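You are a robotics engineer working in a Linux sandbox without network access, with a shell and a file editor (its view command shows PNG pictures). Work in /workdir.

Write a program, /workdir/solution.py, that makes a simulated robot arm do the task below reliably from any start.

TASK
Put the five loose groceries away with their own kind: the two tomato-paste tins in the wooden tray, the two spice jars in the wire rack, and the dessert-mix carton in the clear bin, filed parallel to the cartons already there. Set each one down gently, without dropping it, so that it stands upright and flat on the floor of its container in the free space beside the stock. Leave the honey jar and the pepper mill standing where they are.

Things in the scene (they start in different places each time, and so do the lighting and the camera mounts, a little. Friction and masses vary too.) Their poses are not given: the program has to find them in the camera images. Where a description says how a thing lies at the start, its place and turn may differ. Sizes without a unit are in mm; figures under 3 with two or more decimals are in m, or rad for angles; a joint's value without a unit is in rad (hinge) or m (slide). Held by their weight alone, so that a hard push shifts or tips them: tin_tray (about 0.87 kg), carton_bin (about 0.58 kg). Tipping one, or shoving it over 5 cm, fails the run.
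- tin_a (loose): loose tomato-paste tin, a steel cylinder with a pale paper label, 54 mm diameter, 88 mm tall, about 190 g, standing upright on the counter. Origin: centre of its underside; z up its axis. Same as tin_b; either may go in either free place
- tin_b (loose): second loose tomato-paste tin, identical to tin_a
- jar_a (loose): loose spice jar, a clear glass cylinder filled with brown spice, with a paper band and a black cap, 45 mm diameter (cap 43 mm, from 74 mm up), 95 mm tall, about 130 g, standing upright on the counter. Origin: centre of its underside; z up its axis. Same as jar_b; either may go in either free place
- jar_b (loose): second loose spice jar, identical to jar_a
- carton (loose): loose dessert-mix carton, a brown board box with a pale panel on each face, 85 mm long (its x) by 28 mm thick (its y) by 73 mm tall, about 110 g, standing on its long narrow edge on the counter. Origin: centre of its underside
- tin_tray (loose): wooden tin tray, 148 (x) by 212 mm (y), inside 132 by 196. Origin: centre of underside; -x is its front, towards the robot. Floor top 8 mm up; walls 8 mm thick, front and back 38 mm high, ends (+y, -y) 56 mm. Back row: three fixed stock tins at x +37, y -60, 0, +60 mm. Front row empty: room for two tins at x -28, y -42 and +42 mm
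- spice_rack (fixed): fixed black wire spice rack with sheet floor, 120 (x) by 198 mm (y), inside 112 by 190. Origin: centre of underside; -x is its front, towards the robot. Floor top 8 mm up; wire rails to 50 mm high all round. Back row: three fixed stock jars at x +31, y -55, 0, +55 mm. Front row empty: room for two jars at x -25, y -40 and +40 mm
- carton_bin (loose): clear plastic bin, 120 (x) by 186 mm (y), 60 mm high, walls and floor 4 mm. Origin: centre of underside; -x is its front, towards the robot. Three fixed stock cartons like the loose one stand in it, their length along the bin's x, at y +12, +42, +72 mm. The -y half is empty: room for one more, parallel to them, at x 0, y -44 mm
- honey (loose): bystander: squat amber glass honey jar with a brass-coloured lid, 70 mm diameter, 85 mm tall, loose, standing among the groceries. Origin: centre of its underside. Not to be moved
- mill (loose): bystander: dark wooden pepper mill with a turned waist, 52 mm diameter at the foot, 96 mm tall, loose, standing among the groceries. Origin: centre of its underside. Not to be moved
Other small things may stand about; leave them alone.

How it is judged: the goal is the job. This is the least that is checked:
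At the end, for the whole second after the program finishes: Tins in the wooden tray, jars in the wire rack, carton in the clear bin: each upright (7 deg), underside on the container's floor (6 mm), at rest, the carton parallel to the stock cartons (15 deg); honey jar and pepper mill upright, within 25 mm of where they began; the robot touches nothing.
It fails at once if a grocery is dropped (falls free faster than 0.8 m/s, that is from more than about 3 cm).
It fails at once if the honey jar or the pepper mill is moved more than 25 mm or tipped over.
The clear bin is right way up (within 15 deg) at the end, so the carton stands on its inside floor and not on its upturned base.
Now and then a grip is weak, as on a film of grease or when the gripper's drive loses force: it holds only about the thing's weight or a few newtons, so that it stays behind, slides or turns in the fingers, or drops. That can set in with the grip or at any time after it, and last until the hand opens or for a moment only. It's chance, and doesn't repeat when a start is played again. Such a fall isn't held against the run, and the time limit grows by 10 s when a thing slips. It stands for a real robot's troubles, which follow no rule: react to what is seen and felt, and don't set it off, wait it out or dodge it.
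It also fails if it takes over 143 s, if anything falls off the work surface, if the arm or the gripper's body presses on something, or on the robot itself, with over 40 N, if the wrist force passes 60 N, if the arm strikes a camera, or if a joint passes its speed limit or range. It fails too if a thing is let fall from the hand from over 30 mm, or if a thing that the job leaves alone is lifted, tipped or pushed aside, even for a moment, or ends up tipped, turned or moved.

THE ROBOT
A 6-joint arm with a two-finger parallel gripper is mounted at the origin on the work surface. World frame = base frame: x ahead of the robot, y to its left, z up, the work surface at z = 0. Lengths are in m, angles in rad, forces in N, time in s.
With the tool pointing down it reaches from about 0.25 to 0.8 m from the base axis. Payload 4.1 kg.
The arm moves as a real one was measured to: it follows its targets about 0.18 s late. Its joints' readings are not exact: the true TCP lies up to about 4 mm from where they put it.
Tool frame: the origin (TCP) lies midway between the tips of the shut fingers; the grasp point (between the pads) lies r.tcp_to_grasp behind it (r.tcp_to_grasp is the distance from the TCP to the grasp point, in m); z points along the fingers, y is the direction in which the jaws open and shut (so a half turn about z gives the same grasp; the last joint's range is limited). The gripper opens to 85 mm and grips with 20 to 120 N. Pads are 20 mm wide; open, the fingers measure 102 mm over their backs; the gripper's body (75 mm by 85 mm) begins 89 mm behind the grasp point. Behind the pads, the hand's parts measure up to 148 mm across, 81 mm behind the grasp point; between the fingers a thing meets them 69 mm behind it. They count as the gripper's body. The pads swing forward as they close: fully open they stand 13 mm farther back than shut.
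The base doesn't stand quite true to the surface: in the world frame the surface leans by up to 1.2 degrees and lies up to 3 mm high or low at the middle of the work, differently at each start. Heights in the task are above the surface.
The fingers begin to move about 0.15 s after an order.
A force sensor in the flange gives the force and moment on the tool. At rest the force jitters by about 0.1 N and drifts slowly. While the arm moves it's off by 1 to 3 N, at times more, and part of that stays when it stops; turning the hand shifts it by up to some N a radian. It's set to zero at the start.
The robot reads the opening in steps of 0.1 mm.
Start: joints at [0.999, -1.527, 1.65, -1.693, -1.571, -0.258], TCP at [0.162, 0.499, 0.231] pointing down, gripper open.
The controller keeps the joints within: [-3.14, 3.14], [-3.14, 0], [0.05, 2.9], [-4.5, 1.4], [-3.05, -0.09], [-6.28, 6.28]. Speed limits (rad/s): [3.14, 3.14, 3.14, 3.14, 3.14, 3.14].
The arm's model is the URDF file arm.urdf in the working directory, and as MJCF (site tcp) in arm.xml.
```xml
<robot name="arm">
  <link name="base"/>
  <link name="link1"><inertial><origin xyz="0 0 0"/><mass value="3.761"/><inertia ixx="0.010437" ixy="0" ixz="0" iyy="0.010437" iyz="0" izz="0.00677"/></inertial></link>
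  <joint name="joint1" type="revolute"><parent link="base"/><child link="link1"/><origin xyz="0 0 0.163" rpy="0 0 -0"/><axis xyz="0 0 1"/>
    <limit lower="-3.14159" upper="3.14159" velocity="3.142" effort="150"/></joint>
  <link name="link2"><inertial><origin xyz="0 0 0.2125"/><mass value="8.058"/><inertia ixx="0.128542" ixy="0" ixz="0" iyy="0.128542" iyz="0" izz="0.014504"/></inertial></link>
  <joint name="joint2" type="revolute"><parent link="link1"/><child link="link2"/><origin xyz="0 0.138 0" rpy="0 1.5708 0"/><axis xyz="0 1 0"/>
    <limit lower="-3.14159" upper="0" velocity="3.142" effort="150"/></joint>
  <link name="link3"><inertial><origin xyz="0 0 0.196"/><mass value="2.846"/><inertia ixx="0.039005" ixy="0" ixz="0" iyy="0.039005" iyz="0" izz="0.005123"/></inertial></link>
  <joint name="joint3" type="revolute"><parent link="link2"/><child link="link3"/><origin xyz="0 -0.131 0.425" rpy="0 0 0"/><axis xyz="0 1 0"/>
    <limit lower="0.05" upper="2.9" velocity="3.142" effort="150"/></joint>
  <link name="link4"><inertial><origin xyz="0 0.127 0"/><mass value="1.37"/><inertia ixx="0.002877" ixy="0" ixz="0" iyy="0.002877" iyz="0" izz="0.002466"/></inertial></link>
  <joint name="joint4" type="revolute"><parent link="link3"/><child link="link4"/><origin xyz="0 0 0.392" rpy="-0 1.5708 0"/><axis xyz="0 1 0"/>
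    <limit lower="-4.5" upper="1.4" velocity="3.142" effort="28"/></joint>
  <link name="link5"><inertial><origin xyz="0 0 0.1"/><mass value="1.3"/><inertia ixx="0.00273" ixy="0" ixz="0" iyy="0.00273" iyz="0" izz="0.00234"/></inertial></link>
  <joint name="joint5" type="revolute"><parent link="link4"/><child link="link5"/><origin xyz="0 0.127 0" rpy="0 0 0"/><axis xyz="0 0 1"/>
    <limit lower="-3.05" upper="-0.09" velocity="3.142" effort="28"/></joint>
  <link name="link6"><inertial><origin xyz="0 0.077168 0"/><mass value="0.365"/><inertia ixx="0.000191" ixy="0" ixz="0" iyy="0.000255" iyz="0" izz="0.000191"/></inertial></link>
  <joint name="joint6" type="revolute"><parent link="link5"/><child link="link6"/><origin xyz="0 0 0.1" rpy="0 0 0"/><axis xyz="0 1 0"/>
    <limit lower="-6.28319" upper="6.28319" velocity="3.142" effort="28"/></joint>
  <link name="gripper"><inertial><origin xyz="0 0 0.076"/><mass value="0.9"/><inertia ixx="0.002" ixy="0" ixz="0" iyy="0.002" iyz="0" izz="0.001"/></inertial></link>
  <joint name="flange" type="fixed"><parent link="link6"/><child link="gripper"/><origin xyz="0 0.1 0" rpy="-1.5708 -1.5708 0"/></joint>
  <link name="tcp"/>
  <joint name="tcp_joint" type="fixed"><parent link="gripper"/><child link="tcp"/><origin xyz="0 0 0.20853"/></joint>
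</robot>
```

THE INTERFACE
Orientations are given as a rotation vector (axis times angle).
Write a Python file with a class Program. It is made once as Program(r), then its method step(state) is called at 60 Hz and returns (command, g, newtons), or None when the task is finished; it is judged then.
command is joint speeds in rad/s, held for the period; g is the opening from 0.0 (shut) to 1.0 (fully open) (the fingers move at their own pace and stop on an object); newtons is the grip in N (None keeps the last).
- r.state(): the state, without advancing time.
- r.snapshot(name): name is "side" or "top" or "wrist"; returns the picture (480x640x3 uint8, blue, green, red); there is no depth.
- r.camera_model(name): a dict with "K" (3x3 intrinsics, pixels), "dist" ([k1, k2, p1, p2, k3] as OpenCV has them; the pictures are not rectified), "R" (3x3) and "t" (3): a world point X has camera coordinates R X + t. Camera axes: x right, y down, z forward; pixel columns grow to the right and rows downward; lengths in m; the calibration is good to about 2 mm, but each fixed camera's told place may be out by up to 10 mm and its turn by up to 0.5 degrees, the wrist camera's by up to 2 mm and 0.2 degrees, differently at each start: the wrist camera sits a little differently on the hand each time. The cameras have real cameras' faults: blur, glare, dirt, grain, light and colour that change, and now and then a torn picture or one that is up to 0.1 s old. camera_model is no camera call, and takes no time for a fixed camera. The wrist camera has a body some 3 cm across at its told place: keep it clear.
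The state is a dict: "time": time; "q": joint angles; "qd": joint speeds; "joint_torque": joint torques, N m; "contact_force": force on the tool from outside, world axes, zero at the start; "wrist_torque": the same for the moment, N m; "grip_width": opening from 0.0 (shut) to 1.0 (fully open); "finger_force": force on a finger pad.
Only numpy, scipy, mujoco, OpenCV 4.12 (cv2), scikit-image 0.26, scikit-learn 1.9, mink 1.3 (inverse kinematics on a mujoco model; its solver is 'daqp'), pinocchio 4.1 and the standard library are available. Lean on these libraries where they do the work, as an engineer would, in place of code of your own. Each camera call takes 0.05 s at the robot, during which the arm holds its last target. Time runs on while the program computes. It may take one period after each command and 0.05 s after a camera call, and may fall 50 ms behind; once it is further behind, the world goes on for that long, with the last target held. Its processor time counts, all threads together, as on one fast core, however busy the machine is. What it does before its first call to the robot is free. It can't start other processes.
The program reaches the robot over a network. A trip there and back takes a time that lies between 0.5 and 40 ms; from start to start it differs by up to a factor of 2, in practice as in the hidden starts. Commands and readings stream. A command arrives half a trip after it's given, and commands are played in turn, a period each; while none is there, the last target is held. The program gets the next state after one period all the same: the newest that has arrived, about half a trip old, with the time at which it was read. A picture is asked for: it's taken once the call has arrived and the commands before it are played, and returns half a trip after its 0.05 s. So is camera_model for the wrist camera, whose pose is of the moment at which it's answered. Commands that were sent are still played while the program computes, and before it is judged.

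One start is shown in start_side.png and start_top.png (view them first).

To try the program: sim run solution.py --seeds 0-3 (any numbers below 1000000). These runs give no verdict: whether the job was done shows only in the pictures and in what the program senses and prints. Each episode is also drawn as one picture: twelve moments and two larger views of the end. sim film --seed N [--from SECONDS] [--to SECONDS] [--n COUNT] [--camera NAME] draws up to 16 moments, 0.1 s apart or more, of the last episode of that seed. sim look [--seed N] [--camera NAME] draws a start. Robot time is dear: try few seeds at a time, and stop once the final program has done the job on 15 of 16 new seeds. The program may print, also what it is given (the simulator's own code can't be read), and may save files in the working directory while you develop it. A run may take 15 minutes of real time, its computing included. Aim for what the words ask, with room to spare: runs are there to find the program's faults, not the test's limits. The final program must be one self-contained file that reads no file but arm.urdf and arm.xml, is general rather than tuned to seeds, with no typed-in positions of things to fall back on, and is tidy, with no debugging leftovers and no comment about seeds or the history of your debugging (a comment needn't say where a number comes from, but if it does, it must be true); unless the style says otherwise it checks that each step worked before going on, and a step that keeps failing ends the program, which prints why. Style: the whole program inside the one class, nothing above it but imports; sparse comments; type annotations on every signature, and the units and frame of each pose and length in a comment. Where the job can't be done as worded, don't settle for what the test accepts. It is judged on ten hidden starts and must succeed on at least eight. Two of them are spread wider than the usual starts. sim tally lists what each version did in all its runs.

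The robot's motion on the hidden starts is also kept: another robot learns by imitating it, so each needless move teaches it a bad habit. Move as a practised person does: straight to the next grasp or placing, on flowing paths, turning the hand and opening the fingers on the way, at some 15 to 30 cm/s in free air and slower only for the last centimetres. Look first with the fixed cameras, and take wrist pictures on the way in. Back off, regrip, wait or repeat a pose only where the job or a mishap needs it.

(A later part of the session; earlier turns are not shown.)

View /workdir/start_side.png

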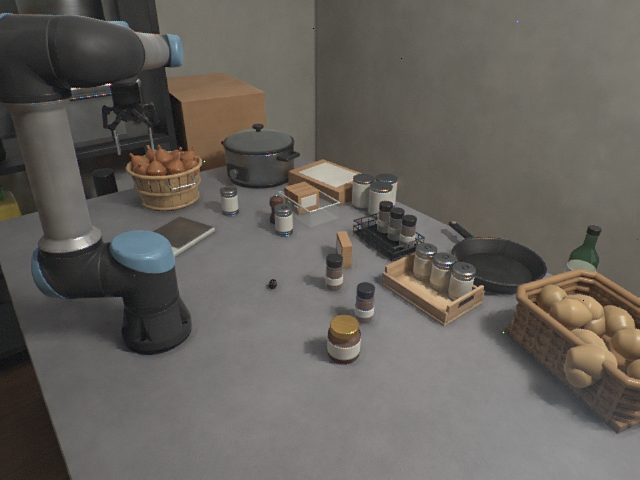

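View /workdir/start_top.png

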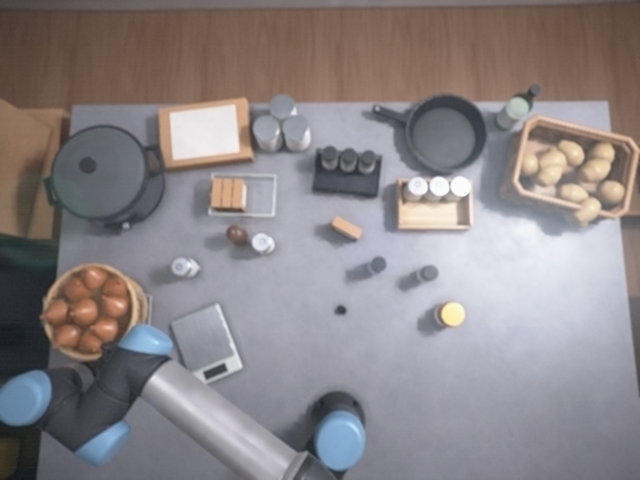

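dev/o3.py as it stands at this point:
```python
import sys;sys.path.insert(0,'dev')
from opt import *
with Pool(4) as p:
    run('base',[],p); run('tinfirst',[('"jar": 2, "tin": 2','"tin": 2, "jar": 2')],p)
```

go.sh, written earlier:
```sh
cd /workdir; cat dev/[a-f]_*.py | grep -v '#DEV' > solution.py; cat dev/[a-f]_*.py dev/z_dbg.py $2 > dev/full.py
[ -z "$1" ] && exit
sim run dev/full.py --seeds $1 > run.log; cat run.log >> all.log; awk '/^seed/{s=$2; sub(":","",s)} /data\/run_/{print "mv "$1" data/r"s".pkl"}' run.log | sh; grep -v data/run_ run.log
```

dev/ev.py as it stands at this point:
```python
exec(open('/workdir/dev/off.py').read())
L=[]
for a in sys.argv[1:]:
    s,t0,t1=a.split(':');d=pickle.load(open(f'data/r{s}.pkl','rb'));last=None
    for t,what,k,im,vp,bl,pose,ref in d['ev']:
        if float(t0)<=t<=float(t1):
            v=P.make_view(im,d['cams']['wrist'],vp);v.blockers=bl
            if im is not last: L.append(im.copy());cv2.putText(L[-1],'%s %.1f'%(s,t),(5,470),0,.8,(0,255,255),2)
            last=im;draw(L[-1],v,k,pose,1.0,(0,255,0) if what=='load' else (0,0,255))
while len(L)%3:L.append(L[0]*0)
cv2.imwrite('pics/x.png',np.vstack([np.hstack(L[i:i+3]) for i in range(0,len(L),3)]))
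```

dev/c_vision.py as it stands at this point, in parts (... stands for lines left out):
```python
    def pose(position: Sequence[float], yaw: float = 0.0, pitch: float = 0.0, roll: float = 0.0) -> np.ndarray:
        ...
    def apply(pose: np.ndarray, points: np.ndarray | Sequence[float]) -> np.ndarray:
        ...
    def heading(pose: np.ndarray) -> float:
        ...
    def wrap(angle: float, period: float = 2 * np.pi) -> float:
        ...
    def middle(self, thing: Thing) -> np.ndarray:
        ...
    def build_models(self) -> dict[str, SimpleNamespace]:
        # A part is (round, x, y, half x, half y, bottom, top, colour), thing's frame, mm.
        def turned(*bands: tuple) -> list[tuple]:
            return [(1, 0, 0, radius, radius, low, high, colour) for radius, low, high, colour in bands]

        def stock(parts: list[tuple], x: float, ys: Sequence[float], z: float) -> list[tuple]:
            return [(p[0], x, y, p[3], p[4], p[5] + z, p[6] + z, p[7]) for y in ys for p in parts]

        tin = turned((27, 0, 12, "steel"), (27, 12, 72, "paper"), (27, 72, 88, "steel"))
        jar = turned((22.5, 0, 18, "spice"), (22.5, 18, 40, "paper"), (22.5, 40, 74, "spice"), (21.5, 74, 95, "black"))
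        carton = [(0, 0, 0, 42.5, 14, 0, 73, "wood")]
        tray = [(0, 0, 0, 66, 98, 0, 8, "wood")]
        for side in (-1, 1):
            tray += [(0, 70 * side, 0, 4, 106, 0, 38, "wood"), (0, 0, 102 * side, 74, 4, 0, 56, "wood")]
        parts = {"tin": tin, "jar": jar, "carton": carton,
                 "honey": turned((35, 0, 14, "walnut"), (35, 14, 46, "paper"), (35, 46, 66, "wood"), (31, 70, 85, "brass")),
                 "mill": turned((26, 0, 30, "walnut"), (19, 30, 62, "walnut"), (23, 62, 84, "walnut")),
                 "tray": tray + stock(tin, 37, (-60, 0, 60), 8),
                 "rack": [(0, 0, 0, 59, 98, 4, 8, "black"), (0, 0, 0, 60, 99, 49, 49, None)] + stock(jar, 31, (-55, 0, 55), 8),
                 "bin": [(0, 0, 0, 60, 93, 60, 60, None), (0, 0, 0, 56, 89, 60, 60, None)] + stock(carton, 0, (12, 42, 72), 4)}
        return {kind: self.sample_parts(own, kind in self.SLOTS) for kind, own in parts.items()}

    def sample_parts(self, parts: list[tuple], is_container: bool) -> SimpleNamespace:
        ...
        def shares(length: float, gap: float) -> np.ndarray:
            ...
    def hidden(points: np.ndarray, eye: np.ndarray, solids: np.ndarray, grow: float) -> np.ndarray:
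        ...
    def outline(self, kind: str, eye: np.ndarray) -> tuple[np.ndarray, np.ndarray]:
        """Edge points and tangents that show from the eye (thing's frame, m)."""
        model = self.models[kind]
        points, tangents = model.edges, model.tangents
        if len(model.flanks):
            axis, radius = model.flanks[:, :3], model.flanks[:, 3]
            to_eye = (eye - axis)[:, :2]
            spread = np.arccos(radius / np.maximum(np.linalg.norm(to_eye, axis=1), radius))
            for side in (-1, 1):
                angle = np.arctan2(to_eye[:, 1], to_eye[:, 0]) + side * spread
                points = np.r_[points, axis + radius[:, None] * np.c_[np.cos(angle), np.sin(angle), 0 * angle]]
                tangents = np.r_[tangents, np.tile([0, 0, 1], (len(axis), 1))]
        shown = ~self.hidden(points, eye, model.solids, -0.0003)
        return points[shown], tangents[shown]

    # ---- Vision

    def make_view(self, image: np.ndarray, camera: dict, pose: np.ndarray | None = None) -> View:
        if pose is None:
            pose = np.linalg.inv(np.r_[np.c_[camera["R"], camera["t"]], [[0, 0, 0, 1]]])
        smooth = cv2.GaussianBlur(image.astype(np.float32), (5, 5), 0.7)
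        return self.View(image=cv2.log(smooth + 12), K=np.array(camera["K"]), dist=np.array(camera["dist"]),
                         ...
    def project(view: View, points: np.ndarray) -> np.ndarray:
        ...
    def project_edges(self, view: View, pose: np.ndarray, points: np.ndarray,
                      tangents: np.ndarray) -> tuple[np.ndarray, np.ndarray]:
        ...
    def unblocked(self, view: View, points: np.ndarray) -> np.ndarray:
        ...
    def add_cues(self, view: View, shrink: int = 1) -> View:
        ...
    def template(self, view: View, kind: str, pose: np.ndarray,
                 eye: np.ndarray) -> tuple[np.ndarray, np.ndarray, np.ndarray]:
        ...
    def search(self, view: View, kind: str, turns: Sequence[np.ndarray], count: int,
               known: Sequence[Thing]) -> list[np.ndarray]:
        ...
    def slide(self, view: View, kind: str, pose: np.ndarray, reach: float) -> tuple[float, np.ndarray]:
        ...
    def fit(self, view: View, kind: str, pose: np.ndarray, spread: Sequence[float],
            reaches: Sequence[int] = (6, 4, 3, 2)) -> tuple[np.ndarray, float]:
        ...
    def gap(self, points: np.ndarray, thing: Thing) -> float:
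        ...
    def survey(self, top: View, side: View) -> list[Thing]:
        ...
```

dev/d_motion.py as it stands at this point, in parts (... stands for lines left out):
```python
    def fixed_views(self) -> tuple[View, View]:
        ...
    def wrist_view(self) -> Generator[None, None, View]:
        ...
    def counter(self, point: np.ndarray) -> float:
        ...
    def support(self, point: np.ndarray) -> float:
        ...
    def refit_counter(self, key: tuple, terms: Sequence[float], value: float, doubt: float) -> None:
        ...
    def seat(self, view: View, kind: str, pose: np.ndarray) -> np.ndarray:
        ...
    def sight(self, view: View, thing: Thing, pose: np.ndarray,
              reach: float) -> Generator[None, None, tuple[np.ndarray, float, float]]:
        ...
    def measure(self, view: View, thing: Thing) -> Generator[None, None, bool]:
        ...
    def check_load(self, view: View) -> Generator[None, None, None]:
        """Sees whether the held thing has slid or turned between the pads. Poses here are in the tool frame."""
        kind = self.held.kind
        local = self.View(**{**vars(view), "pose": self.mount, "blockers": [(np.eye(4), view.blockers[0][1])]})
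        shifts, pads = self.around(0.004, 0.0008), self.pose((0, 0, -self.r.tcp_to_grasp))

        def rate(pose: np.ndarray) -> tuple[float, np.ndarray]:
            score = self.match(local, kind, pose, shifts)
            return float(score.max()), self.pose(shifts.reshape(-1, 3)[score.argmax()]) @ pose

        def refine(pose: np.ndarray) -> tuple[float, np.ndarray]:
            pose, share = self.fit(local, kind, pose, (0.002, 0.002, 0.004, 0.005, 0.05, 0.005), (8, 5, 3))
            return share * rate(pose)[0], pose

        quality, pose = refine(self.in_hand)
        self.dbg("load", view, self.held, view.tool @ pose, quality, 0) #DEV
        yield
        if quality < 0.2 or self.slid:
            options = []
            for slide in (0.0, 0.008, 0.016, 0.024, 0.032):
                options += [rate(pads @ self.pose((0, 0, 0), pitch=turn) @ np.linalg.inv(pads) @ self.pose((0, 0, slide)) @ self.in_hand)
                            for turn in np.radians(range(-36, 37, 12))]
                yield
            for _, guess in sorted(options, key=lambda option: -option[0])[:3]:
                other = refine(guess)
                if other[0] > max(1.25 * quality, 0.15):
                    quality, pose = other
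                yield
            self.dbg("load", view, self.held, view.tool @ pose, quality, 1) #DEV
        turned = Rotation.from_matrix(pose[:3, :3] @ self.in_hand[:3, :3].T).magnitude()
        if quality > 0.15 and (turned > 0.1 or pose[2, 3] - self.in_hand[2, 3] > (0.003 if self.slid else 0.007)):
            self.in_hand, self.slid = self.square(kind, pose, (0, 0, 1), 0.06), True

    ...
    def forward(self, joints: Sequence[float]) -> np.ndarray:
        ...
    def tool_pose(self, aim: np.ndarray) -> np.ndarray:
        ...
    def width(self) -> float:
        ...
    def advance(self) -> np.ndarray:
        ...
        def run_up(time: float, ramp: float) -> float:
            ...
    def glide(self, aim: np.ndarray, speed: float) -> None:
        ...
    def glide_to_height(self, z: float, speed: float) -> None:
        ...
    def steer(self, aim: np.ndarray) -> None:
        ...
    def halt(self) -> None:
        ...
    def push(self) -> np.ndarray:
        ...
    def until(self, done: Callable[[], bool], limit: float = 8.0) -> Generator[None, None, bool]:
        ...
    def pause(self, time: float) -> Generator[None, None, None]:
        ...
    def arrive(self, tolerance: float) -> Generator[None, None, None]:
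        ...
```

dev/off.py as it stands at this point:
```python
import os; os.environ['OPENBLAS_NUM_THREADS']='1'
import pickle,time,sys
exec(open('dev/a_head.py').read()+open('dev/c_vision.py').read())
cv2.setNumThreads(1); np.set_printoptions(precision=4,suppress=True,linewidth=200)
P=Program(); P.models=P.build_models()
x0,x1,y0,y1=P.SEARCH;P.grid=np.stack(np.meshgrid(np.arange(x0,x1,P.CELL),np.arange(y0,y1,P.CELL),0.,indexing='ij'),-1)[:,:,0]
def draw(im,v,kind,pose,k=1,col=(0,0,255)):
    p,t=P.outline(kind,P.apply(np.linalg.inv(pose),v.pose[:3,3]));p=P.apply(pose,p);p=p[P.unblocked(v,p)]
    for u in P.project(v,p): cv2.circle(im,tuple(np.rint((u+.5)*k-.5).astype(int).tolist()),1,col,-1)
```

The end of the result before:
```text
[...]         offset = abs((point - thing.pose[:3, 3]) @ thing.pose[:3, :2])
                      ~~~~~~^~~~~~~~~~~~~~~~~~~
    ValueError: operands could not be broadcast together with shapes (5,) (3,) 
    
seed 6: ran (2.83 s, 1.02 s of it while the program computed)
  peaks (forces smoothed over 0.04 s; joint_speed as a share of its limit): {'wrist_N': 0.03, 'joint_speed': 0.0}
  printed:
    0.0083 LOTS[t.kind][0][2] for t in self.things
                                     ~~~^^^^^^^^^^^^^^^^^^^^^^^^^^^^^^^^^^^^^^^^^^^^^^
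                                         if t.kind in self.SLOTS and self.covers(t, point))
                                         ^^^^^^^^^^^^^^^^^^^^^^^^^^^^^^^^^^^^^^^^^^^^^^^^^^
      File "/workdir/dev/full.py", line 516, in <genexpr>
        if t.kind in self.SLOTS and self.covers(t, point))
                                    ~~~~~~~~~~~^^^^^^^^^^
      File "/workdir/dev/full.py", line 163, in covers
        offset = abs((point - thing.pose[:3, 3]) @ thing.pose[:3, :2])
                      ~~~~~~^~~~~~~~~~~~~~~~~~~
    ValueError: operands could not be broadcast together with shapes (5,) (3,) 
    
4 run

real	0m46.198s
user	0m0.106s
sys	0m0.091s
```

```bash
cd /workdir; sed -i 's/abs((point - thing.pose/abs((point[:3] - thing.pose/' dev/c_vision.py; sh dev/go.sh 4 | tee o.txt; grep -q "Error" o.txt || sh dev/go.sh 5-8 | grep -v "grip [tjc]"
```

```text
seed 4: ran (39.98 s, 1.54 s of it while the program computed)
  peaks (forces smoothed over 0.04 s; joint_speed as a share of its limit): {'wrist_N': 12.19, 'joint_speed': 0.32}
  printed:
    3.28 measure tin [1.4 2.7 5.7] [0. 0. 0.] z 5.7 sc 0.76 sup 0.72
    3.55 measure tin [ 2.8 -1.8  3.2] [0. 0. 0.] z 5.3 sc 0.60 sup 0.75
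    4.95 grip tin w 52.7 ff 26.2  [ 0.1 -0.1  4. ] [-0.6  3.4  0.9]
    6.41 load tin [1.  0.4 3.6] [-0.1  1.1 -0. ] z 129.6 sc 0.62 sup 0.00
    6.44 measure tray [1.4 2.5 0.8] [0.  0.  0.7] z 2.8 sc 0.62 sup 0.65
    7.69 touch tin w 52.6 ff 27.7 -0.5759038238446618 [-1.5 -0.9  5.2] [-0.1  4.4  1.2]
    8.01 measure tin [1.5 0.2 0.5] [0. 0. 0.] z 11.3 sc 0.51 sup 0.69
    9.57 measure jar [ 0.4 -3.4  0.1] [0. 0. 0.] z 2.9 sc 0.63 sup 0.79
    10.78 grip jar w 43.1 ff 25.0  [ 0.1 -0.1  4.8] [-3.4  4.2  1.4]
    jar: the grip is weak
       at 10.9417
    11.66 touch jar w 44.2 ff 8.3 -2.8378098437383885 [ 0.5  0.2 -0.5] [-3.4  4.2  1.4]
    11.97 measure jar [-1.2 -0.4 -0.9] [ 0. -0.  0.] z 1.9 sc 0.45 sup 0.72
    12.49 grip jar w 43.1 ff 26.8  [-0.  -0.  -1.1] [-3.4  4.2  1.4]
    15.44 load jar [-0.4 -0.3  3.7] [-0.3  1.1  0. ] z 134.0 sc 0.18 sup 0.00
    15.59 load jar [-16.3  -3.1   8.3] [-0.8 13.8  0.1] z 138.6 sc 0.25 sup 1.00
    15.61 measure rack [10.8  0.3  2.1] [0.  0.  0.6] z 1.9 sc 0.39 sup 0.58
    15.92 load jar [-0.4 -0.7  1.7] [-0.4  0.8  0. ] z 111.1 sc 0.23 sup 0.00
    16.07 load jar [-0.4 -0.7  1.7] [-0.4  0.8  0. ] z 111.1 sc 0.23 sup 1.00
    16.08 measure rack [ 0.2 -2.5 -0.8] [0.  0.  0.3] z 0.8 sc 0.45 sup 0.63
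    16.95 touch jar w 43.1 ff 27.6 12.043950566562101 [-0.5  0.4  4.1] [-3.1  2.9  1.8]
    17.27 measure jar [11.1  3.5  0.6] [ 0.  0. -0.] z 9.4 sc 0.36 sup 0.68
    18.76 measure carton [ 4.  -1.8 -3.2] [0. 0. 2.] z -1.5 sc 0.60 sup 0.85
    19.01 measure carton [-1.4  2.9 -2.5] [ 0.   0.  -0.7] z -1.0 sc 0.94 sup 0.99
    20.39 grip carton w 27.2 ff 24.5  [-0.4 -0.1  2.3] [-2.9  3.   1.6]
    22.09 load carton [-0.6  0.3  4.3] [-0.5  0.9  0. ] z 129.5 sc 1.00 sup 0.00
    22.12 measure bin [-4.  -1.   0.9] [0. 0. 1.] z 2.2 sc 0.84 sup 0.77
    23.43 touch carton w 27.2 ff 25.3 -1.1275366627769499 [-1.3 -0.1  3.8] [-1.8  2.9  1.8]
    23.74 measure carton [-0.3 -0.3 -0.3] [ 0.   0.  -0.1] z 4.8 sc 0.84 sup 0.79
    25.14 measure tin [-2.2  4.4 -1.7] [0. 0. 0.] z -0.5 sc 0.63 sup 0.84
    26.38 grip tin w 52.7 ff 26.3  [ 0.  -0.1  2.8] [-4.4  3.1  2. ]
    28.95 load tin [ 1.2 -0.1  3.2] [-0.3  0.6 -0. ] z 129.8 sc 0.74 sup 0.00
    28.98 measure tray [ 1.1 -2.   1. ] [0.  0.  0.1] z 3.6 sc 0.72 sup 0.72
    30.38 touch tin w 52.7 ff 27.2 -2.622118639707856 [0.4 0.5 2.7] [-4.5  3.9  2.2]
    30.70 measure tin [1.2 0.1 0.5] [ 0.  0. -0.] z 10.6 sc 0.54 sup 0.75
    32.22 measure jar [-4.7 -3.4 -1.2] [0. 0. 0.] z 1.2 sc 0.84 sup 0.79
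    33.42 grip jar w 43.1 ff 25.0  [0.  0.1 4.7] [-3.4  0.5  2.1]
    36.38 load jar [-0.5 -0.2  3.3] [0.2 0.7 0. ] z 128.5 sc 0.20 sup 0.00
    36.42 measure rack [0.5 1.9 0.7] [ 0.   0.  -0.1] z 2.5 sc 0.46 sup 0.64
    37.43 touch jar w 43.1 ff 26.2 2.7399004985026454 [-0.7  0.8  3.1] [-3.7 -0.5  2.6]
    37.75 measure jar [ 4.   2.  -3.6] [ 0. -0. -0.] z 7.8 sc 0.30 sup 0.43
seed 4 drawn, picture: /workdir/pics/film_51_4.png
1 run
seed 5: ran (38.63 s, 1.08 s of it while the program computed)
  peaks (forces smoothed over 0.04 s; joint_speed as a share of its limit): {'wrist_N': 25.26, 'joint_speed': 0.45}
  printed:
    2.65 measure tin [-3.7  1.5  1.9] [0. 0. 0.] z 1.9 sc 0.48 sup 0.73
    2.92 measure tin [ 1.2 -2.7  1.1] [0. 0. 0.] z 1.9 sc 0.48 sup 0.75
    7.10 load tin [ 1.2 -1.1  0.3] [0.5 0.6 0. ] z 130.4 sc 0.32 sup 0.00
    7.13 measure tray [10.1  1.1 -0.6] [ 0.  0. -0.] z -0.5 sc 0.54 sup 0.72
    7.41 load tin [ 1.7 -0.6  1.9] [ 0.3  0.5 -0. ] z 123.6 sc 0.32 sup 0.00
    7.44 measure tray [-0.1  1.4 -1.2] [ 0.  0. -0.] z -1.5 sc 0.61 sup 0.71
    9.03 touch tin w 52.8 ff 27.7 -5.143692621671393 [-2.7 -0.1  5.6] [-2.3  2.2 -0.5]
    9.33 measure tin [ 3.4 -0.2  1.1] [-0.  0. -0.] z 7.8 sc 0.39 sup 0.73
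    10.82 measure tin [ 0.1 -3.6 -0.9] [0. 0. 0.] z -2.5 sc 0.54 sup 0.61
    13.63 load tin [0.3 0.6 2. ] [ 1.1 -0.2 -0. ] z 124.1 sc 0.47 sup 0.00
    13.67 measure tray [ 0.2 -1.3  1.9] [0.  0.  0.2] z -0.1 sc 0.66 sup 0.66
    14.73 touch tin w 52.6 ff 27.4 1.9509601141987076 [-1.6 -0.2  4.3] [-4.9 11.4  0.7]
    15.04 measure tin [-0.3 -0.8  1. ] [ 0.  0. -0.] z 7.6 sc 0.36 sup 0.81
    16.77 measure carton [ 2.2 10.4  0.7] [0.  0.  0.4] z 1.1 sc 0.86 sup 0.90
    17.12 measure carton [-3.5 -5.3 -0.4] [ 0.   0.  -0.2] z 0.1 sc 0.83 sup 0.90
    17.48 measure carton [ 0.3 -0.1 -2. ] [0.  0.  0.2] z -1.6 sc 0.85 sup 0.95
    21.04 load carton [ 0.1  0.1 -0.6] [ 0.3 -1.2 -0. ] z 119.9 sc 0.51 sup 0.00
    21.07 measure bin [-0.9 -7.3  3.4] [0.  0.  0.9] z -0.4 sc 0.67 sup 0.75
    21.23 load carton [ 0.1 -0.  -2.5] [ 0.3 -1.3 -0.2] z 102.2 sc 0.42 sup 0.00
    21.26 measure bin [ 0.2 -0.9 -0.7] [ 0.   0.  -0.2] z -2.6 sc 0.65 sup 0.61
    22.51 touch carton w 27.1 ff 25.3 -0.36049067639528504 [ 0.3 -0.1  5.4] [-1.5 13.1  0.7]
    22.82 measure carton [ 0.1 -0.3  1.2] [-0.   0.   0.2] z 1.4 sc 0.64 sup 0.81
    24.58 measure jar [ 2.8 -1.4 -0. ] [0. 0. 0.] z -0.9 sc 0.42 sup 0.52
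    28.42 load jar [-1.6  0.5  0.9] [ 0.5  1.6 -0. ] z 135.9 sc 0.19 sup 0.00
    28.57 load jar [-1.6  0.5  0.9] [ 0.5  1.6 -0. ] z 135.9 sc 0.19 sup 1.00
    28.58 measure rack [-0.5 -1.4 -2.5] [ 0.   0.  -1.1] z 3.0 sc 0.25 sup 0.41
    28.68 load jar [-0.9  0.4 -1.2] [0.5 0.1 0. ] z 128.1 sc 0.13 sup 0.00
    28.83 load jar [-13.2   2.6  10. ] [ 0.2 12.6 -0. ] z 139.2 sc 0.18 sup 1.00
    28.85 measure rack [-0.7  2.  -2. ] [0.  0.  0.1] z 2.3 sc 0.23 sup 0.40
    29.65 touch jar w 43.0 ff 27.3 16.03104021429467 [-0.  -0.8 10.3] [-3.8 11.   0.1]
    29.96 measure jar [-1.4 -2.   3.7] [ 0. -0. -0.] z 15.4 sc 0.28 sup 0.56
    31.43 measure jar [-3.9 -1.4 -0.8] [0. 0. 0.] z 0.7 sc 0.57 sup 0.56
    31.72 measure jar [-1.5 -2.6 -0.8] [0. 0. 0.] z 0.7 sc 0.66 sup 0.54
    35.18 load jar [ 0.2  0.2 -0.6] [ 0.4 -0.1  0. ] z 126.9 sc 0.24 sup 0.00
    35.22 measure rack [-0.5 -2.4 -0. ] [0.  0.  1.1] z 4.0 sc 0.32 sup 0.44
    36.12 touch jar w 43.1 ff 26.3 4.600866972494511 [0.4 0.  2.6] [-2.5 12.   0.4]
    36.42 measure jar [ 0.1 -0.6  0.1] [-0.  0.  0.] z 14.5 sc 0.36 sup 0.60
seed 6: ran (39.38 s, 1.16 s of it while the program computed)
  peaks (forces smoothed over 0.04 s; joint_speed as a share of its limit): {'wrist_N': 10.48, 'joint_speed': 0.44}
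  printed:
    2.95 measure tin [3.3 1.3 4.1] [0. 0. 0.] z 4.1 sc 0.55 sup 0.70
    3.23 measure tin [-2.   1.2  6.5] [0. 0. 0.] z 8.1 sc 0.48 sup 0.81
    6.01 load tin [2.7 0.  7.1] [-0.2  0.3 -0. ] z 132.0 sc 0.43 sup 0.00
    6.04 measure tray [-1.1  3.4  3.9] [ 0.   0.  -0.4] z 5.3 sc 0.55 sup 0.68
    7.29 touch tin w 52.7 ff 27.2 -0.637591687746103 [-0.5 -0.4  3.1] [2.4 6.9 2. ]
    7.61 measure tin [-0.7  0.  -0.9] [ 0. -0.  0.] z 11.8 sc 0.49 sup 0.60
    9.43 measure jar [-12.5  -0.4  -0.1] [0. 0. 0.] z 2.4 sc 0.58 sup 0.54
    9.77 measure jar [6.4 2.5 2.2] [0. 0. 0.] z 4.7 sc 0.62 sup 0.78
    9.88 measure jar [ 0.5 -0.1  2.9] [0. 0. 0.] z 5.3 sc 0.63 sup 0.67
    12.71 load jar [ 0.3 -0.4  4.2] [0.  0.1 0. ] z 129.8 sc 0.20 sup 0.00
    12.74 measure rack [10.4  3.7  1.3] [0.  0.  0.5] z 3.3 sc 0.35 sup 0.61
    13.06 load jar [-0.2 -0.3  3.2] [0.1 0.3 0. ] z 93.2 sc 0.26 sup 0.00
    13.09 measure rack [-0.2 -0.   0.2] [ 0.   0.  -0.1] z 3.0 sc 0.39 sup 0.62
    14.38 touch jar w 43.1 ff 26.5 -0.952216840585246 [-0.3 -0.3  4.8] [-0.6  6.7  2.5]
    14.69 measure jar [2.2 0.2 4.4] [-0.  0.  0.] z 15.1 sc 0.49 sup 0.76
    16.43 measure carton [ 1.3  0.8 -3.7] [ 0.   0.  -2.1] z 0.0 sc 0.62 sup 0.89
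    20.55 load carton [-1.2 -0.8 -1.2] [ 0.1  1.  -0.1] z 129.4 sc 0.52 sup 0.00
    20.58 measure bin [-8.3 -1.   1.1] [ 0.   0.  -0.2] z 1.2 sc 0.54 sup 0.62
    20.82 load carton [-0.5 -0.4  3.1] [-0.3  0.8  0.1] z 127.7 sc 0.58 sup 0.00
    20.85 measure bin [-0.1  1.3  2.1] [ 0.   0.  -0.3] z 3.0 sc 0.68 sup 0.73
    22.08 touch carton w 27.1 ff 25.6 -0.40393074855652605 [-2.6  1.5  5.5] [-3.9  2.5  3.5]
    22.39 measure carton [ 0.3 -0.4  2.4] [-0.   0.  -0.2] z 8.3 sc 0.66 sup 0.80
    24.02 measure jar [ 4.8  5.9 -1.1] [0. 0. 0.] z 2.0 sc 0.53 sup 0.80
    24.27 measure jar [1.1 0.1 2.2] [0. 0. 0.] z 5.1 sc 0.77 sup 0.77
    27.95 load jar [-0.7 -0.2  7.7] [0.1 1.4 0. ] z 134.1 sc 0.26 sup 0.00
    27.98 measure rack [1.7 0.2 0.9] [0. 0. 0.] z 3.9 sc 0.43 sup 0.63
    29.32 touch jar w 43.1 ff 26.2 -1.6688246072337072 [-0.5  0.4  2.9] [-3.5  3.3  3.7]
    29.63 measure jar [1.3 0.3 5.1] [-0.  0. -0.] z 16.2 sc 0.45 sup 0.66
    31.27 measure tin [ 3.2 -4.4 -0.4] [0. 0. 0.] z 3.8 sc 0.53 sup 0.61
    31.54 measure tin [-0.3  0.3 -0.5] [0. 0. 0.] z 3.7 sc 0.55 sup 0.72
    35.61 load tin [ 0.2 -0.   3.7] [ 0.   1.1 -0. ] z 130.2 sc 0.63 sup 0.00
    35.64 measure tray [-0.3 -0.6  2.5] [0.  0.  0.4] z 6.5 sc 0.59 sup 0.73
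    36.81 touch tin w 52.6 ff 27.3 0.5308947777268105 [ 0.2 -0.5  4. ] [-6.5  2.6  4.2]
    37.12 measure tin [-0.3 -0.8  0.7] [-0. -0.  0.] z 13.1 sc 0.43 sup 0.71
seed 7: ran (39.45 s, 1.37 s of it while the program computed)
  peaks (forces smoothed over 0.04 s; joint_speed as a share of its limit): {'wrist_N': 12.73, 'joint_speed': 0.29}
  printed:
    3.24 measure tin [-2.1  2.7  5.4] [0. 0. 0.] z 5.4 sc 0.79 sup 0.73
    3.49 measure tin [0.2 0.8 5.5] [0. 0. 0.] z 7.1 sc 0.74 sup 0.85
    6.98 load tin [1.4 1.1 5.2] [ 0.3  0.6 -0. ] z 136.3 sc 0.49 sup 0.00
    7.02 measure tray [-3.5  3.2  1.2] [ 0.   0.  -1.1] z 1.8 sc 0.65 sup 0.65
    7.22 load tin [1.4 1.6 5.7] [ 0.4  0.7 -0. ] z 133.4 sc 0.49 sup 0.00
    7.25 measure tray [ 2.2 -0.8  1.2] [ 0.   0.  -0.1] z 2.7 sc 0.59 sup 0.71
    8.40 touch tin w 52.7 ff 27.8 1.0217582587042848 [-1.3 -0.6  5.6] [1.4 1.7 2. ]
    8.72 measure tin [-5.2  3.2 -0. ] [0. 0. 0.] z 10.2 sc 0.47 sup 0.43
    10.37 measure carton [3.6 2.5 2.2] [0.  0.  4.2] z 4.4 sc 0.53 sup 0.68
    10.62 measure carton [ 1.5 -1.2  2.7] [ 0.   0.  -1.3] z 5.2 sc 0.88 sup 0.98
    13.58 load carton [2.5 1.1 5.6] [ 0.1 -1.8  0.1] z 132.0 sc 0.62 sup 0.00
    13.62 measure bin [-6.2  2.5  0.6] [0. 0. 1.] z 3.3 sc 0.72 sup 0.70
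    13.72 load carton [2.  1.  5.4] [ 0.2 -0.9  0.1] z 119.6 sc 0.54 sup 0.00
    13.75 measure bin [ 1.2 -2.2  5.2] [ 0.   0.  -0.3] z 8.2 sc 0.71 sup 0.83
    14.97 touch carton w 27.2 ff 25.3 0.09741545129937634 [ 0.3 -0.7  5.7] [7.6 9.6 2.7]
    15.28 measure carton [-5.1 -4.  -3.3] [-0.   0.   1.6] z 6.2 sc 0.63 sup 0.58
    16.94 measure jar [ 8.2 -3.   0.6] [0. 0. 0.] z 4.6 sc 0.78 sup 0.75
    17.05 measure jar [-0.6  0.3  1.7] [0. 0. 0.] z 5.7 sc 0.87 sup 0.81
    20.87 load jar [1.3 0.6 2.1] [-0.  -0.6 -0. ] z 133.3 sc 0.27 sup 0.00
    20.90 measure rack [6.6 6.  2.4] [ 0.   0.  -0.1] z 3.0 sc 0.38 sup 0.57
    21.10 load jar [1.1 0.1 1.5] [-0.2 -0.4 -0. ] z 128.7 sc 0.32 sup 0.00
    21.13 measure rack [-1.3 -3.6 -5.6] [0.  0.  0.3] z -3.4 sc 0.34 sup 0.73
    22.40 touch jar w 43.1 ff 26.2 -0.3841341835642484 [-0.8  0.5  5.6] [11.3 15.   1.3]
    22.71 measure jar [ 3.9  2.5 -0.8] [-0. -0. -0.] z 4.4 sc 0.32 sup 0.64
    23.85 measure tin [-3.4 -2.9  3.2] [0. 0. 0.] z -0.6 sc 0.66 sup 0.76
    27.25 load tin [-0.4  1.1  4.3] [ 0.4  0.5 -0. ] z 130.6 sc 0.50 sup 0.00
    27.28 measure tray [-0.  -0.3  2.5] [0.  0.  0.6] z 5.6 sc 0.66 sup 0.64
    28.50 touch tin w 52.6 ff 27.4 -0.08289452047099966 [-1.1  0.2  6.7] [12.1 14.9  2.1]
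    28.82 measure tin [0.2 0.6 2.6] [-0.  0. -0.] z 13.6 sc 0.63 sup 0.76
    30.48 measure jar [-1.  -2.  -0.2] [0. 0. 0.] z 2.7 sc 0.82 sup 0.75
    jar: the grip is weak
       at 31.8667
    32.60 touch jar w 44.5 ff 3.6 -2.862602708595077 [-0.2  0.2 -0.1] [12.6 15.2  2. ]
    32.89 measure jar [-0.5 -1.5 -0. ] [-0. -0.  0.] z 2.9 sc 0.55 sup 0.70
    35.58 load jar [1.9 0.1 3.1] [-0.2 -0.7 -0. ] z 124.6 sc 0.31 sup 0.00
    35.61 measure rack [ 1.9  1.2 -0.1] [0. 0. 0.] z -1.4 sc 0.42 sup 0.63
    36.89 touch jar w 43.1 ff 27.2 -0.9172364609347367 [-1.6  0.4  4.9] [12.2 14.5  2.5]
    37.21 measure jar [ 5.   2.8 -1.1] [0. 0. 0.] z 6.4 sc 0.31 sup 0.62
seed 8: ran (41.28 s, 1.39 s of it while the program computed)
  peaks (forces smoothed over 0.04 s; joint_speed as a share of its limit): {'wrist_N': 15.32, 'joint_speed': 0.43}
  printed:
    3.42 measure tin [-4.   9.9  2.4] [0. 0. 0.] z 2.4 sc 0.73 sup 0.70
    3.62 measure tin [ 1.8 -1.4  3.2] [0. 0. 0.] z 3.9 sc 0.75 sup 0.82
    8.03 load tin [0.8 1.2 4.1] [-0.1  0.6 -0. ] z 134.4 sc 0.49 sup 0.00
    8.07 measure tray [ 6.5 -0.   3.6] [0.  0.  0.3] z 3.7 sc 0.48 sup 0.72
    8.32 load tin [0.8 0.9 3.5] [-0.2  0.6 -0. ] z 126.5 sc 0.60 sup 0.00
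    8.35 measure tray [ 0.2 -0.4  0.1] [0. 0. 0.] z 3.3 sc 0.75 sup 0.75
    9.55 touch tin w 52.6 ff 27.6 -0.10373547934509897 [-2.1  2.   4.6] [ 0.  -3.7  1.5]
    9.86 measure tin [0.7 0.8 1.7] [ 0.  0. -0.] z 12.5 sc 0.68 sup 0.84
    11.13 measure jar [3.3 1.6 1.5] [0. 0. 0.] z 4.5 sc 0.82 sup 0.78
    15.64 load jar [-0.8  0.2  2.7] [ 0.   0.2 -0. ] z 133.8 sc 0.20 sup 0.00
    15.79 load jar [-0.8  0.2  2.7] [ 0.   0.2 -0. ] z 133.8 sc 0.20 sup 1.00
    15.81 measure rack [ 0.5 -4.7  1.7] [0.  0.  1.6] z 2.6 sc 0.47 sup 0.59
    15.90 load jar [-0.5 -0.   3.1] [-0.1  0.2 -0. ] z 128.4 sc 0.23 sup 0.00
    15.93 measure rack [-0.8  4.  -2.4] [0.  0.  0.7] z -0.5 sc 0.46 sup 0.74
    17.07 touch jar w 43.0 ff 26.2 1.2906701525600277 [ 0.1 -0.3  6.2] [-2.7 -3.8  1.3]
    17.38 measure jar [-1.3 -0.9  0.8] [ 0.  0. -0.] z 9.2 sc 0.32 sup 0.69
    18.70 measure tin [-0.   4.   2.2] [0. 0. 0.] z 3.2 sc 0.66 sup 0.86
    22.50 load tin [0.1 1.  3.2] [-0.2  0.5 -0. ] z 128.4 sc 0.64 sup 0.00
    22.53 measure tray [-0.2  0.9  0.4] [ 0.   0.  -0.1] z 2.9 sc 0.67 sup 0.71
    23.73 touch tin w 52.6 ff 27.1 0.1485919215927778 [-0.7  0.6  2.7] [-1.5 -3.2  1.2]
    24.04 measure tin [0.2 0.9 1.8] [-0. -0. -0.] z 12.0 sc 0.61 sup 0.93
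    25.77 measure carton [ 1.2 -7.3 -2.7] [0.  0.  1.5] z -1.3 sc 0.73 sup 0.82
    25.96 measure carton [-1.   0.3 -1.8] [0.  0.  0.3] z -0.6 sc 0.91 sup 0.91
    29.28 load carton [0.6 0.9 3.9] [-0.4  0.2  0.1] z 131.4 sc 1.01 sup 0.00
    29.32 measure bin [-7.6  1.2  1.1] [0.  0.  0.3] z 2.0 sc 0.78 sup 0.80
    29.41 load carton [0.5 0.8 2.6] [-0.4  0.1  0.1] z 120.8 sc 0.98 sup 0.00
    29.44 measure bin [ 0.8 -0.4  0.7] [ 0.   0.  -0.3] z 1.9 sc 0.76 sup 0.75
    30.66 touch carton w 27.1 ff 25.3 0.03243103094967281 [0.8 0.1 4.4] [-0.9 -3.2  1.3]
    30.98 measure carton [ 0.5  0.4 -0.3] [-0.   0.   0.4] z 5.1 sc 0.85 sup 0.91
    32.27 measure jar [2.  3.7 0.8] [0. 0. 0.] z 2.3 sc 0.82 sup 0.83
    jar: the grip is weak
       at 33.625
    34.33 touch jar w 44.1 ff 9.2 -2.867278195845202 [-0.2  0.4  0.4] [-1.3 -3.2  1.4]
    34.64 measure jar [-0.7  0.5  2.2] [-0.  0. -0.] z 3.7 sc 0.33 sup 0.72
    37.48 load jar [-0.2 -0.2  3. ] [-0.   0.2  0. ] z 127.1 sc 0.24 sup 0.00
    37.52 measure rack [ 2.2 -1.1 -0.4] [ 0.   0.  -0.5] z -0.0 sc 0.47 sup 0.64
    38.75 touch jar w 43.0 ff 27.3 -0.23561172652906276 [ 0.1 -0.   3.3] [-1.2 -3.1  1.5]
    39.06 measure jar [-2.7 -0.8 -1.6] [0. 0. 0.] z 6.8 sc 0.30 sup 0.67
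seed 5 drawn, picture: /workdir/pics/film_55_5.png
seed 6 drawn, picture: /workdir/pics/film_55_6.png
seed 7 drawn, picture: /workdir/pics/film_55_7.png
seed 8 drawn, picture: /workdir/pics/film_55_8.png
4 run
```

```bash
cd /workdir; cat > dev/t8.py <<'E'
exec(open('/workdir/dev/off.py').read())
E=[]
for s in range(2,9):
    d=pickle.load(open(f'data/r{s}.pkl','rb'));last=None
    for t,what,k,im,vp,bl,pose,ref in d['ev']:
        if k==sys.argv[1] and im is not last:
            v=P.make_view(im,d['cams']['wrist'],vp);v.blockers=bl;E.append((v,pose,ref,what));last=im
def build(p):
    if sys.argv[1]=='jar': b=[(p[0],p[7],p[3],'spice'),(p[1],p[3],p[4],'paper'),(p[0],p[4],p[5],'spice'),(p[2],p[5],p[6],'black')]
    else: b=[(p[0],p[7],p[3],'steel'),(p[1],p[3],p[4],'paper'),(p[2],p[4],p[6],'steel')]
    P.models[sys.argv[1]]=P.sample_parts(sys.argv[1],[(1,0,0,r,r,l,h,c) for r,l,h,c in b])
def ev(p):
    build(p);S=[];Z=[]
    for v,pose,ref,w in E:
        ray=P.apply(pose,(0,0,.08))-v.pose[:3,3];q=pose.copy();q[:3,3]+=ray*(ref[2,3]-pose[2,3])/ray[2]
        q,s=P.fit(v,sys.argv[1],q,(.003,.003,.0003,0,0,0),(6,3));S.append(s);Z.append(q[2,3]-ref[2,3])
    return np.mean(S)-10*abs(np.mean(Z)),np.mean(Z)*1e3,np.std(Z)*1e3
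p=np.array([21.5,22,20.5,18,41,74,95,0] if sys.argv[1]=='jar' else [27,27.3,27.3,14,70,0,88,0],float);best=ev(p);print(len(E),best)
for it in range(3):
    for i,st in ((0,.4),(1,.4),(2,.2),(3,1.5),(4,1.5),(5,1.5)):
        for sg in (1,-1):
            while 1:
                q=p.copy();q[i]+=sg*st;r=ev(q)
                if r[0]>best[0]+.001:p,best=q,r
                else:break
    print(p,best)
E
python3 dev/t8.py jar & python3 dev/t8.py tin; wait; python3 dev/ev.py 4:15.4:17.3 5:28.4:30
```

View /workdir/pics/x.png

```text
51 (np.float64(0.6129835532409584), np.float64(0.0414717987100687), np.float64(0.11778090594774629))
[21.9 22.  20.9 19.5 41.  74.  95.   0. ] (np.float64(0.6283105719222359), np.float64(-0.0015423925231279137), np.float64(0.13687429920385866))
[21.1 21.6 20.9 19.5 41.  75.5 95.   0. ] (np.float64(0.6435861135201048), np.float64(0.005822771528668526), np.float64(0.11633986866341302))
[21.1 21.6 20.9 19.5 41.  75.5 95.   0. ] (np.float64(0.6435861135201048), np.float64(0.005822771528668526), np.float64(0.11633986866341302))
46 (np.float64(0.6504381175290075), np.float64(0.08132585756774284), np.float64(0.09103802359603434))
[27.4 26.9 27.7 14.  70.   0.  88.   0. ] (np.float64(0.7108023076413337), np.float64(0.0569457122015239), np.float64(0.07876639098743983))
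[27.4 27.3 27.9 15.5 73.   0.  88.   0. ] (np.float64(0.7303691419474878), np.float64(0.024987619621589578), np.float64(0.11212380038933036))
[27.4 27.3 27.9 14.  73.   0.  88.   0. ] (np.float64(0.7326418893308717), np.float64(0.02015243544432965), np.float64(0.11270858988617793))
```

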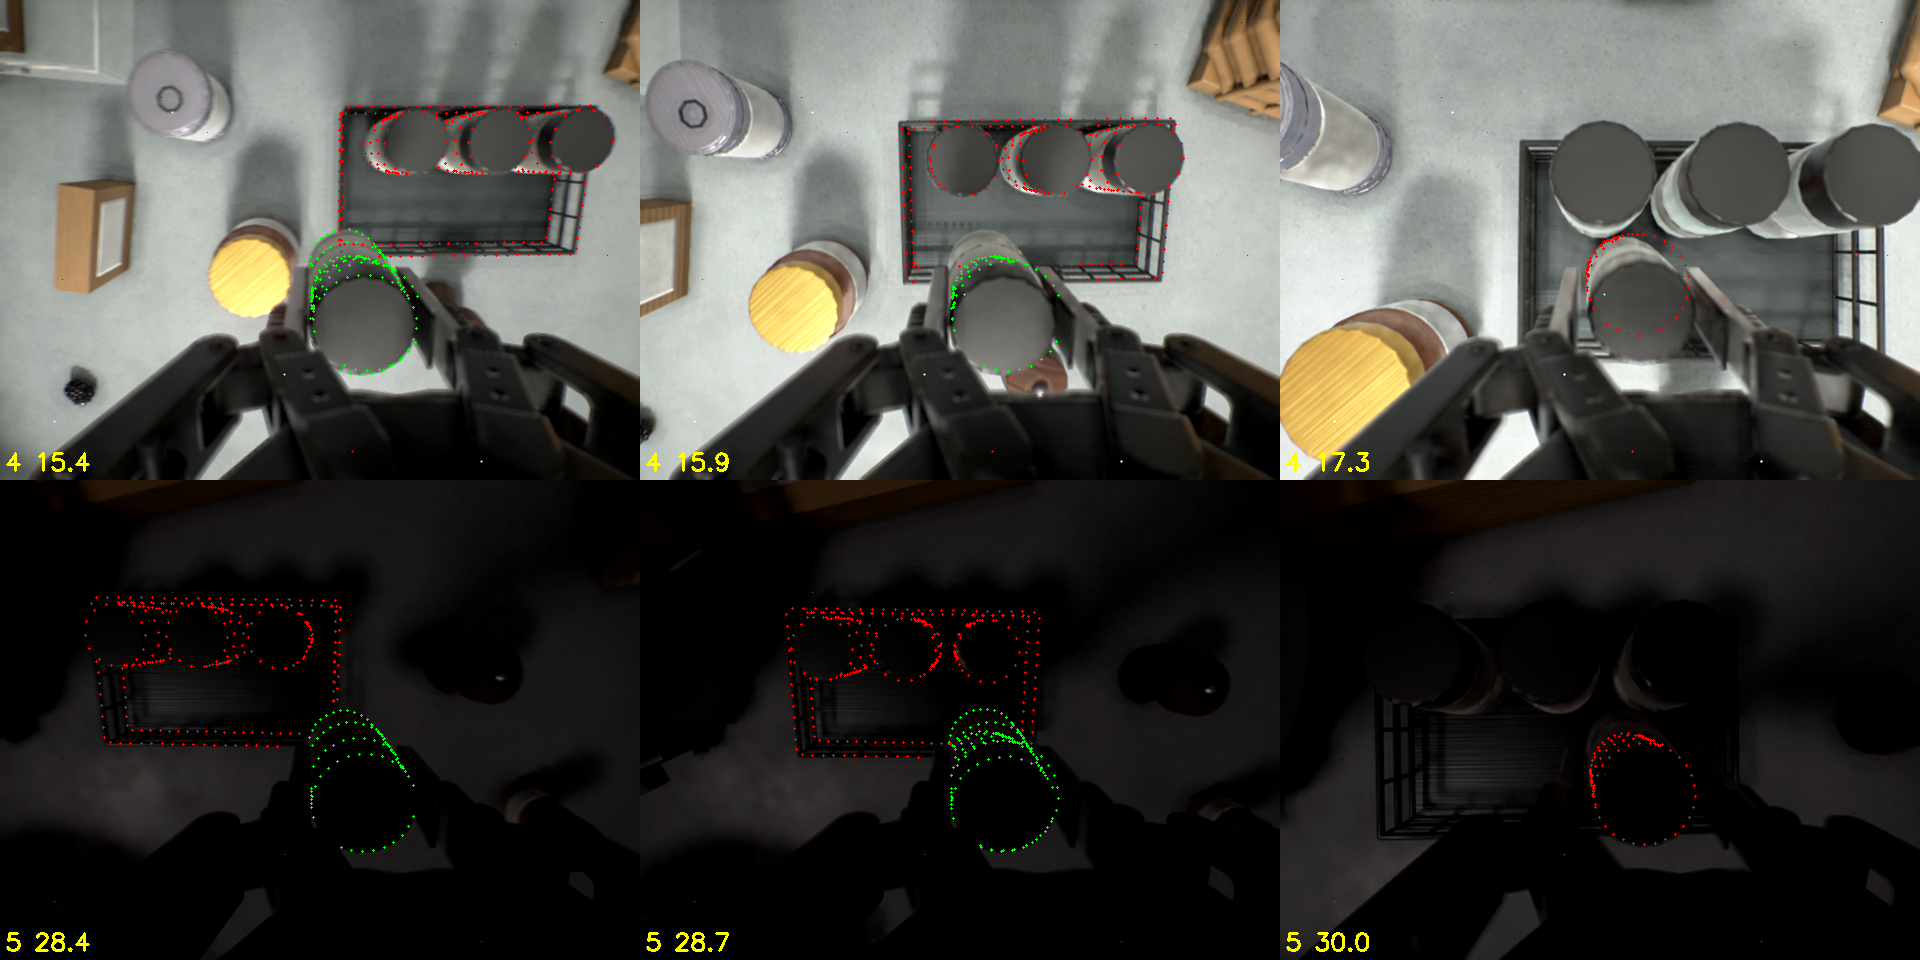

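```bash
cd /workdir; cat > dev/ed.py <<'E'
def ed(f,*pairs):
    f='/workdir/dev/'+f;s=open(f).read()
    for a,b in zip(pairs[::2],pairs[1::2]):
        if isinstance(a,tuple):
            i=s.index(a[0]);j=s.index(a[1],i);s=s[:i]+b+s[j:]
        else:
            assert a in s,a
            s=s.replace(a,b)
    open(f,'w').write(s)
E
python3 - <<'E'
exec(open('/workdir/dev/ed.py').read())
ed('c_vision.py',("        tin = turned(","        carton = ["),'''        tin = turned((27.4, 0, 14, "steel"), (27.3, 14, 72, "paper"), (27.7, 72, 88, "steel"))
        jar = turned((21.3, 0, 19, "spice"), (21.7, 19, 41, "paper"), (21.3, 41, 75, "spice"), (20.8, 75, 95, "black"))
''',("        shown = ~self.hidden(points, eye","    # ---- Vision"),'''        shown = np.flatnonzero(~self.hidden(points, eye, model.solids, -0.0003))
        # Of points that fall together in the picture, only the nearest counts.
        shown = shown[np.argsort(-points[shown] @ eye)]
        sight = (points[shown] - eye) @ np.linalg.svd(eye[None])[2].T
        cells = np.floor(sight[:, 1:] / sight[:, :1] * abs(sight[0, 0]) / 0.003) @ (1, 1000)
        shown = shown[np.unique(cells, return_index=True)[1]]
        return points[shown], tangents[shown]

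''')
ed('d_motion.py',"            return share * rate(pose)[0], pose\n","            return np.sqrt(share) * rate(pose)[0], pose\n",
"            score = self.match(local, kind, pose, shifts)\n","            score = self.match(local, kind, pose, shifts, 0.0) * np.sqrt(extent(pose) / usual)\n",
"        def rate(","""        def extent(pose: np.ndarray) -> int:
            return len(self.outline(kind, self.apply(np.linalg.inv(pose), self.mount[:3, 3]))[0])

        def rate(""","        quality, pose = refine(self.in_hand)","        usual = extent(self.in_hand)\n        quality, pose = refine(self.in_hand)")
ed('c_vision.py',"shifts: np.ndarray) -> np.ndarray:","shifts: np.ndarray, by_colour: float = 0.6) -> np.ndarray:","(0.4 + 0.6 * colour)","(1 - by_colour * (1 - colour))")
E
cat > dev/t9.py <<'E'
src=open('/workdir/dev/off.py').read().replace("open('dev/c_vision.py').read()","open('dev/c_vision.py').read()+open('dev/d_motion.py').read().replace('max(1.25 * quality, 0.15)','quality')")
exec(src)
P.r=SimpleNamespace(tcp_to_grasp=.0188);R={};rng=np.random.default_rng(0)
for s in range(1,9):
    d=pickle.load(open(f'data/r{s}.pkl','rb'));last=None
    for t,what,k,im,vp,bl,pose,ref in d['ev']:
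        if what!='load' or im is last or ref[2,2]<.99 or vp[2,3]<.3: continue
        last=im;v=P.add_cues(P.make_view(im,d['cams']['wrist'],vp),2);v.blockers=bl;v.tool=bl[0][0];Ti=np.linalg.inv(v.tool);P.mount=Ti@vp;true=Ti@ref;P.held=P.Thing(kind=k);row=[]
        for sl,tu in ((0,0),(.014,0),(.025,0),(.01,.3),(.01,-.3)):
            pads=P.pose((0,0,-.0188));P.in_hand=P.pose((0,0,-sl))@pads@P.pose((0,0,0),pitch=tu)@np.linalg.inv(pads)@true;P.slid=True;q=[];P.dbg=lambda *a:q.append(a[4])
            list(P.check_load(v));e=np.linalg.inv(true)@P.in_hand
            row.append((q[0],q[1]/q[0],(P.in_hand-true)[2,3]*1e3,np.degrees(np.arccos(min(1,e[2,2])))))
        R.setdefault(k,[]).append(row)
np.set_printoptions(precision=2)
for k in R:
    a=np.array(R[k]);print(k,len(a))
    for i in range(5): print('  ',*np.percentile(a[:,i],[0,15,50,85,100],axis=0).T)
E
cat > dev/t10.py <<'E'
exec(open('/workdir/dev/t8.py').read().split('def build')[0])
k=sys.argv[1];M=P.models[k];stock=[(*(x*1000),'black') for x in M.solids if x[0]>0]
def ev(p):
    if k=='rack': b=[(0,0,0,p[0],p[0]+39,4,8,'black'),(0,0,0,p[1],p[1]+39,p[3],p[3],None),(0,0,0,p[2],p[2]+39,p[3],p[3],None)]
    else: b=[(0,0,0,66,98,0,8,'wood')]+[x for s in(-1,1) for x in((0,p[0]*s,0,4,p[2],0,38,'wood'),(0,0,p[1]*s,p[3],4,0,56,'wood'))]
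    P.models[k]=P.sample_parts(k,b+stock)
    r=[P.fit(v,k,pose,(.003,.003,.002,0,0,.05),(4,3)) for v,pose,ref,w in E];z=[a[0][2,3]-e[2][2,3] for a,e in zip(r,E)]
    return np.mean([a[1] for a in r]),np.mean(z)*1e3,np.std(z)*1e3
for p in ([(a,b,b-3.4,h) for a in(56,58,60) for b in (59.7,60.7,61.7) for h in(49,)] if k=='rack' else [(70,102,106,74),(70,102,106,66),(70,102,98,74),(71,103,106,66)]): print(p,np.array(ev(p)))
E
python3 dev/t9.py > o.txt & python3 dev/t10.py rack; python3 dev/t10.py tray; wait; cat o.txt; python3 dev/o3.py 2>&1 | head -1
```

```text
(56, 59.7, 56.300000000000004, 49) [ 0.6116 -0.0536  2.0188]
(56, 60.7, 57.300000000000004, 49) [ 0.5344 -0.7189  2.3439]
(56, 61.7, 58.300000000000004, 49) [ 0.4904 -0.1574  2.8121]
(58, 59.7, 56.300000000000004, 49) [ 0.5983 -0.058   1.9424]
(58, 60.7, 57.300000000000004, 49) [ 0.5464 -0.7778  2.1673]
(58, 61.7, 58.300000000000004, 49) [ 0.5034 -0.1372  2.4807]
(60, 59.7, 56.300000000000004, 49) [ 0.6248 -0.5884  1.8533]
(60, 60.7, 57.300000000000004, 49) [ 0.5825 -1.7863  2.0711]
(60, 61.7, 58.300000000000004, 49) [ 0.5106 -1.4925  2.5832]
(70, 102, 106, 74) [0.7175 1.4533 1.7832]
(70, 102, 106, 66) [0.7464 1.3737 1.8323]
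(70, 102, 98, 74) [0.71   1.4556 1.7973]
(71, 103, 106, 66) [ 0.7069 -0.9193  1.8303]
carton 12
   [0.51 0.7  0.81 0.86 1.  ] [1.   1.03 1.07 1.2  1.38] [0.   0.   0.   5.79 7.55] [0.   0.   0.   0.01 0.03]
   [0.5  0.54 0.61 0.77 0.8 ] [1.   1.01 1.24 1.86 2.15] [-14.    -2.85  -0.44   4.62   8.57] [0.   0.   0.   0.03 0.03]
   [0.25 0.37 0.44 0.49 0.5 ] [1.33 1.52 1.97 2.57 2.86] [-17.79  -5.92  -1.6    3.71   7.39] [0.   0.   0.   0.03 0.03]
   [0.22 0.23 0.27 0.33 0.41] [1.18 1.86 2.7  3.94 4.38] [-16.32  -9.05  -5.52   8.77   8.97] [0.   0.   3.42 9.15 9.18]
   [0.42 0.48 0.57 0.63 0.75] [1.   1.   1.06 1.16 1.66] [-12.05 -12.05  -3.96   6.32  14.36] [ 0.    6.15 17.19 34.54 51.35]
jar 20
   [0.43 0.45 0.52 0.63 0.64] [1.   1.   1.04 1.13 1.88] [ 0.    0.    0.    4.02 29.77] [0.   0.   0.   0.07 0.07]
   [0.28 0.37 0.49 0.6  0.67] [1.   1.06 1.31 1.41 1.59] [-14.    -3.99   1.05   2.75  19.13] [0.   0.   0.   0.07 0.07]
   [0.2  0.28 0.37 0.42 0.47] [1.31 1.47 1.66 2.06 2.22] [-25.    -5.78  -0.37   3.2    4.64] [0.   0.   0.   0.07 0.07]
   [0.11 0.16 0.2  0.22 0.25] [1.89 2.04 2.5  3.29 3.67] [-11.4   -1.86   1.56   3.9   19.47] [0.   0.   2.02 7.09 7.7 ]
   [0.32 0.42 0.58 0.72 0.73] [1.   1.13 1.28 1.43 1.9 ] [-13.03 -12.71  -0.95   4.43   6.19] [ 0.    0.    4.48 17.19 17.79]
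tin 18
   [0.4  0.61 0.76 0.82 0.84] [1.   1.   1.01 1.03 1.19] [0.   0.   0.   0.   6.59] [0. 0. 0. 0. 0.]
   [0.39 0.48 0.5  0.59 0.67] [1.   1.24 1.45 1.61 1.68] [-14.    -5.07  -2.48  -1.04   7.3 ] [0.   0.   0.   0.06 0.09]
   [0.29 0.38 0.44 0.51 0.54] [1.   1.4  1.59 1.88 2.62] [-21.51  -5.42  -3.58  -2.04  -0.27] [0.   0.   0.   0.06 0.09]
   [0.12 0.13 0.15 0.19 0.21] [2.25 2.62 2.98 4.03 4.57] [-8.21 -1.01  3.87  5.21 15.41] [ 0.    0.    0.07  9.95 19.61]
   [0.36 0.39 0.48 0.63 0.76] [1.19 1.47 1.66 2.36 3.24] [-13.45  -6.08  -2.82   0.66   2.93] [ 0.   0.   0.   1.7 15.5]
base        bin 0.23 0.30 0.38 | mill 0.10 0.16 0.32 | carton 0.08 0.23 0.40 | jar 0.09 0.14 0.28 | tin 0.09 0.13 0.24 | [(1, 'jar')]
```

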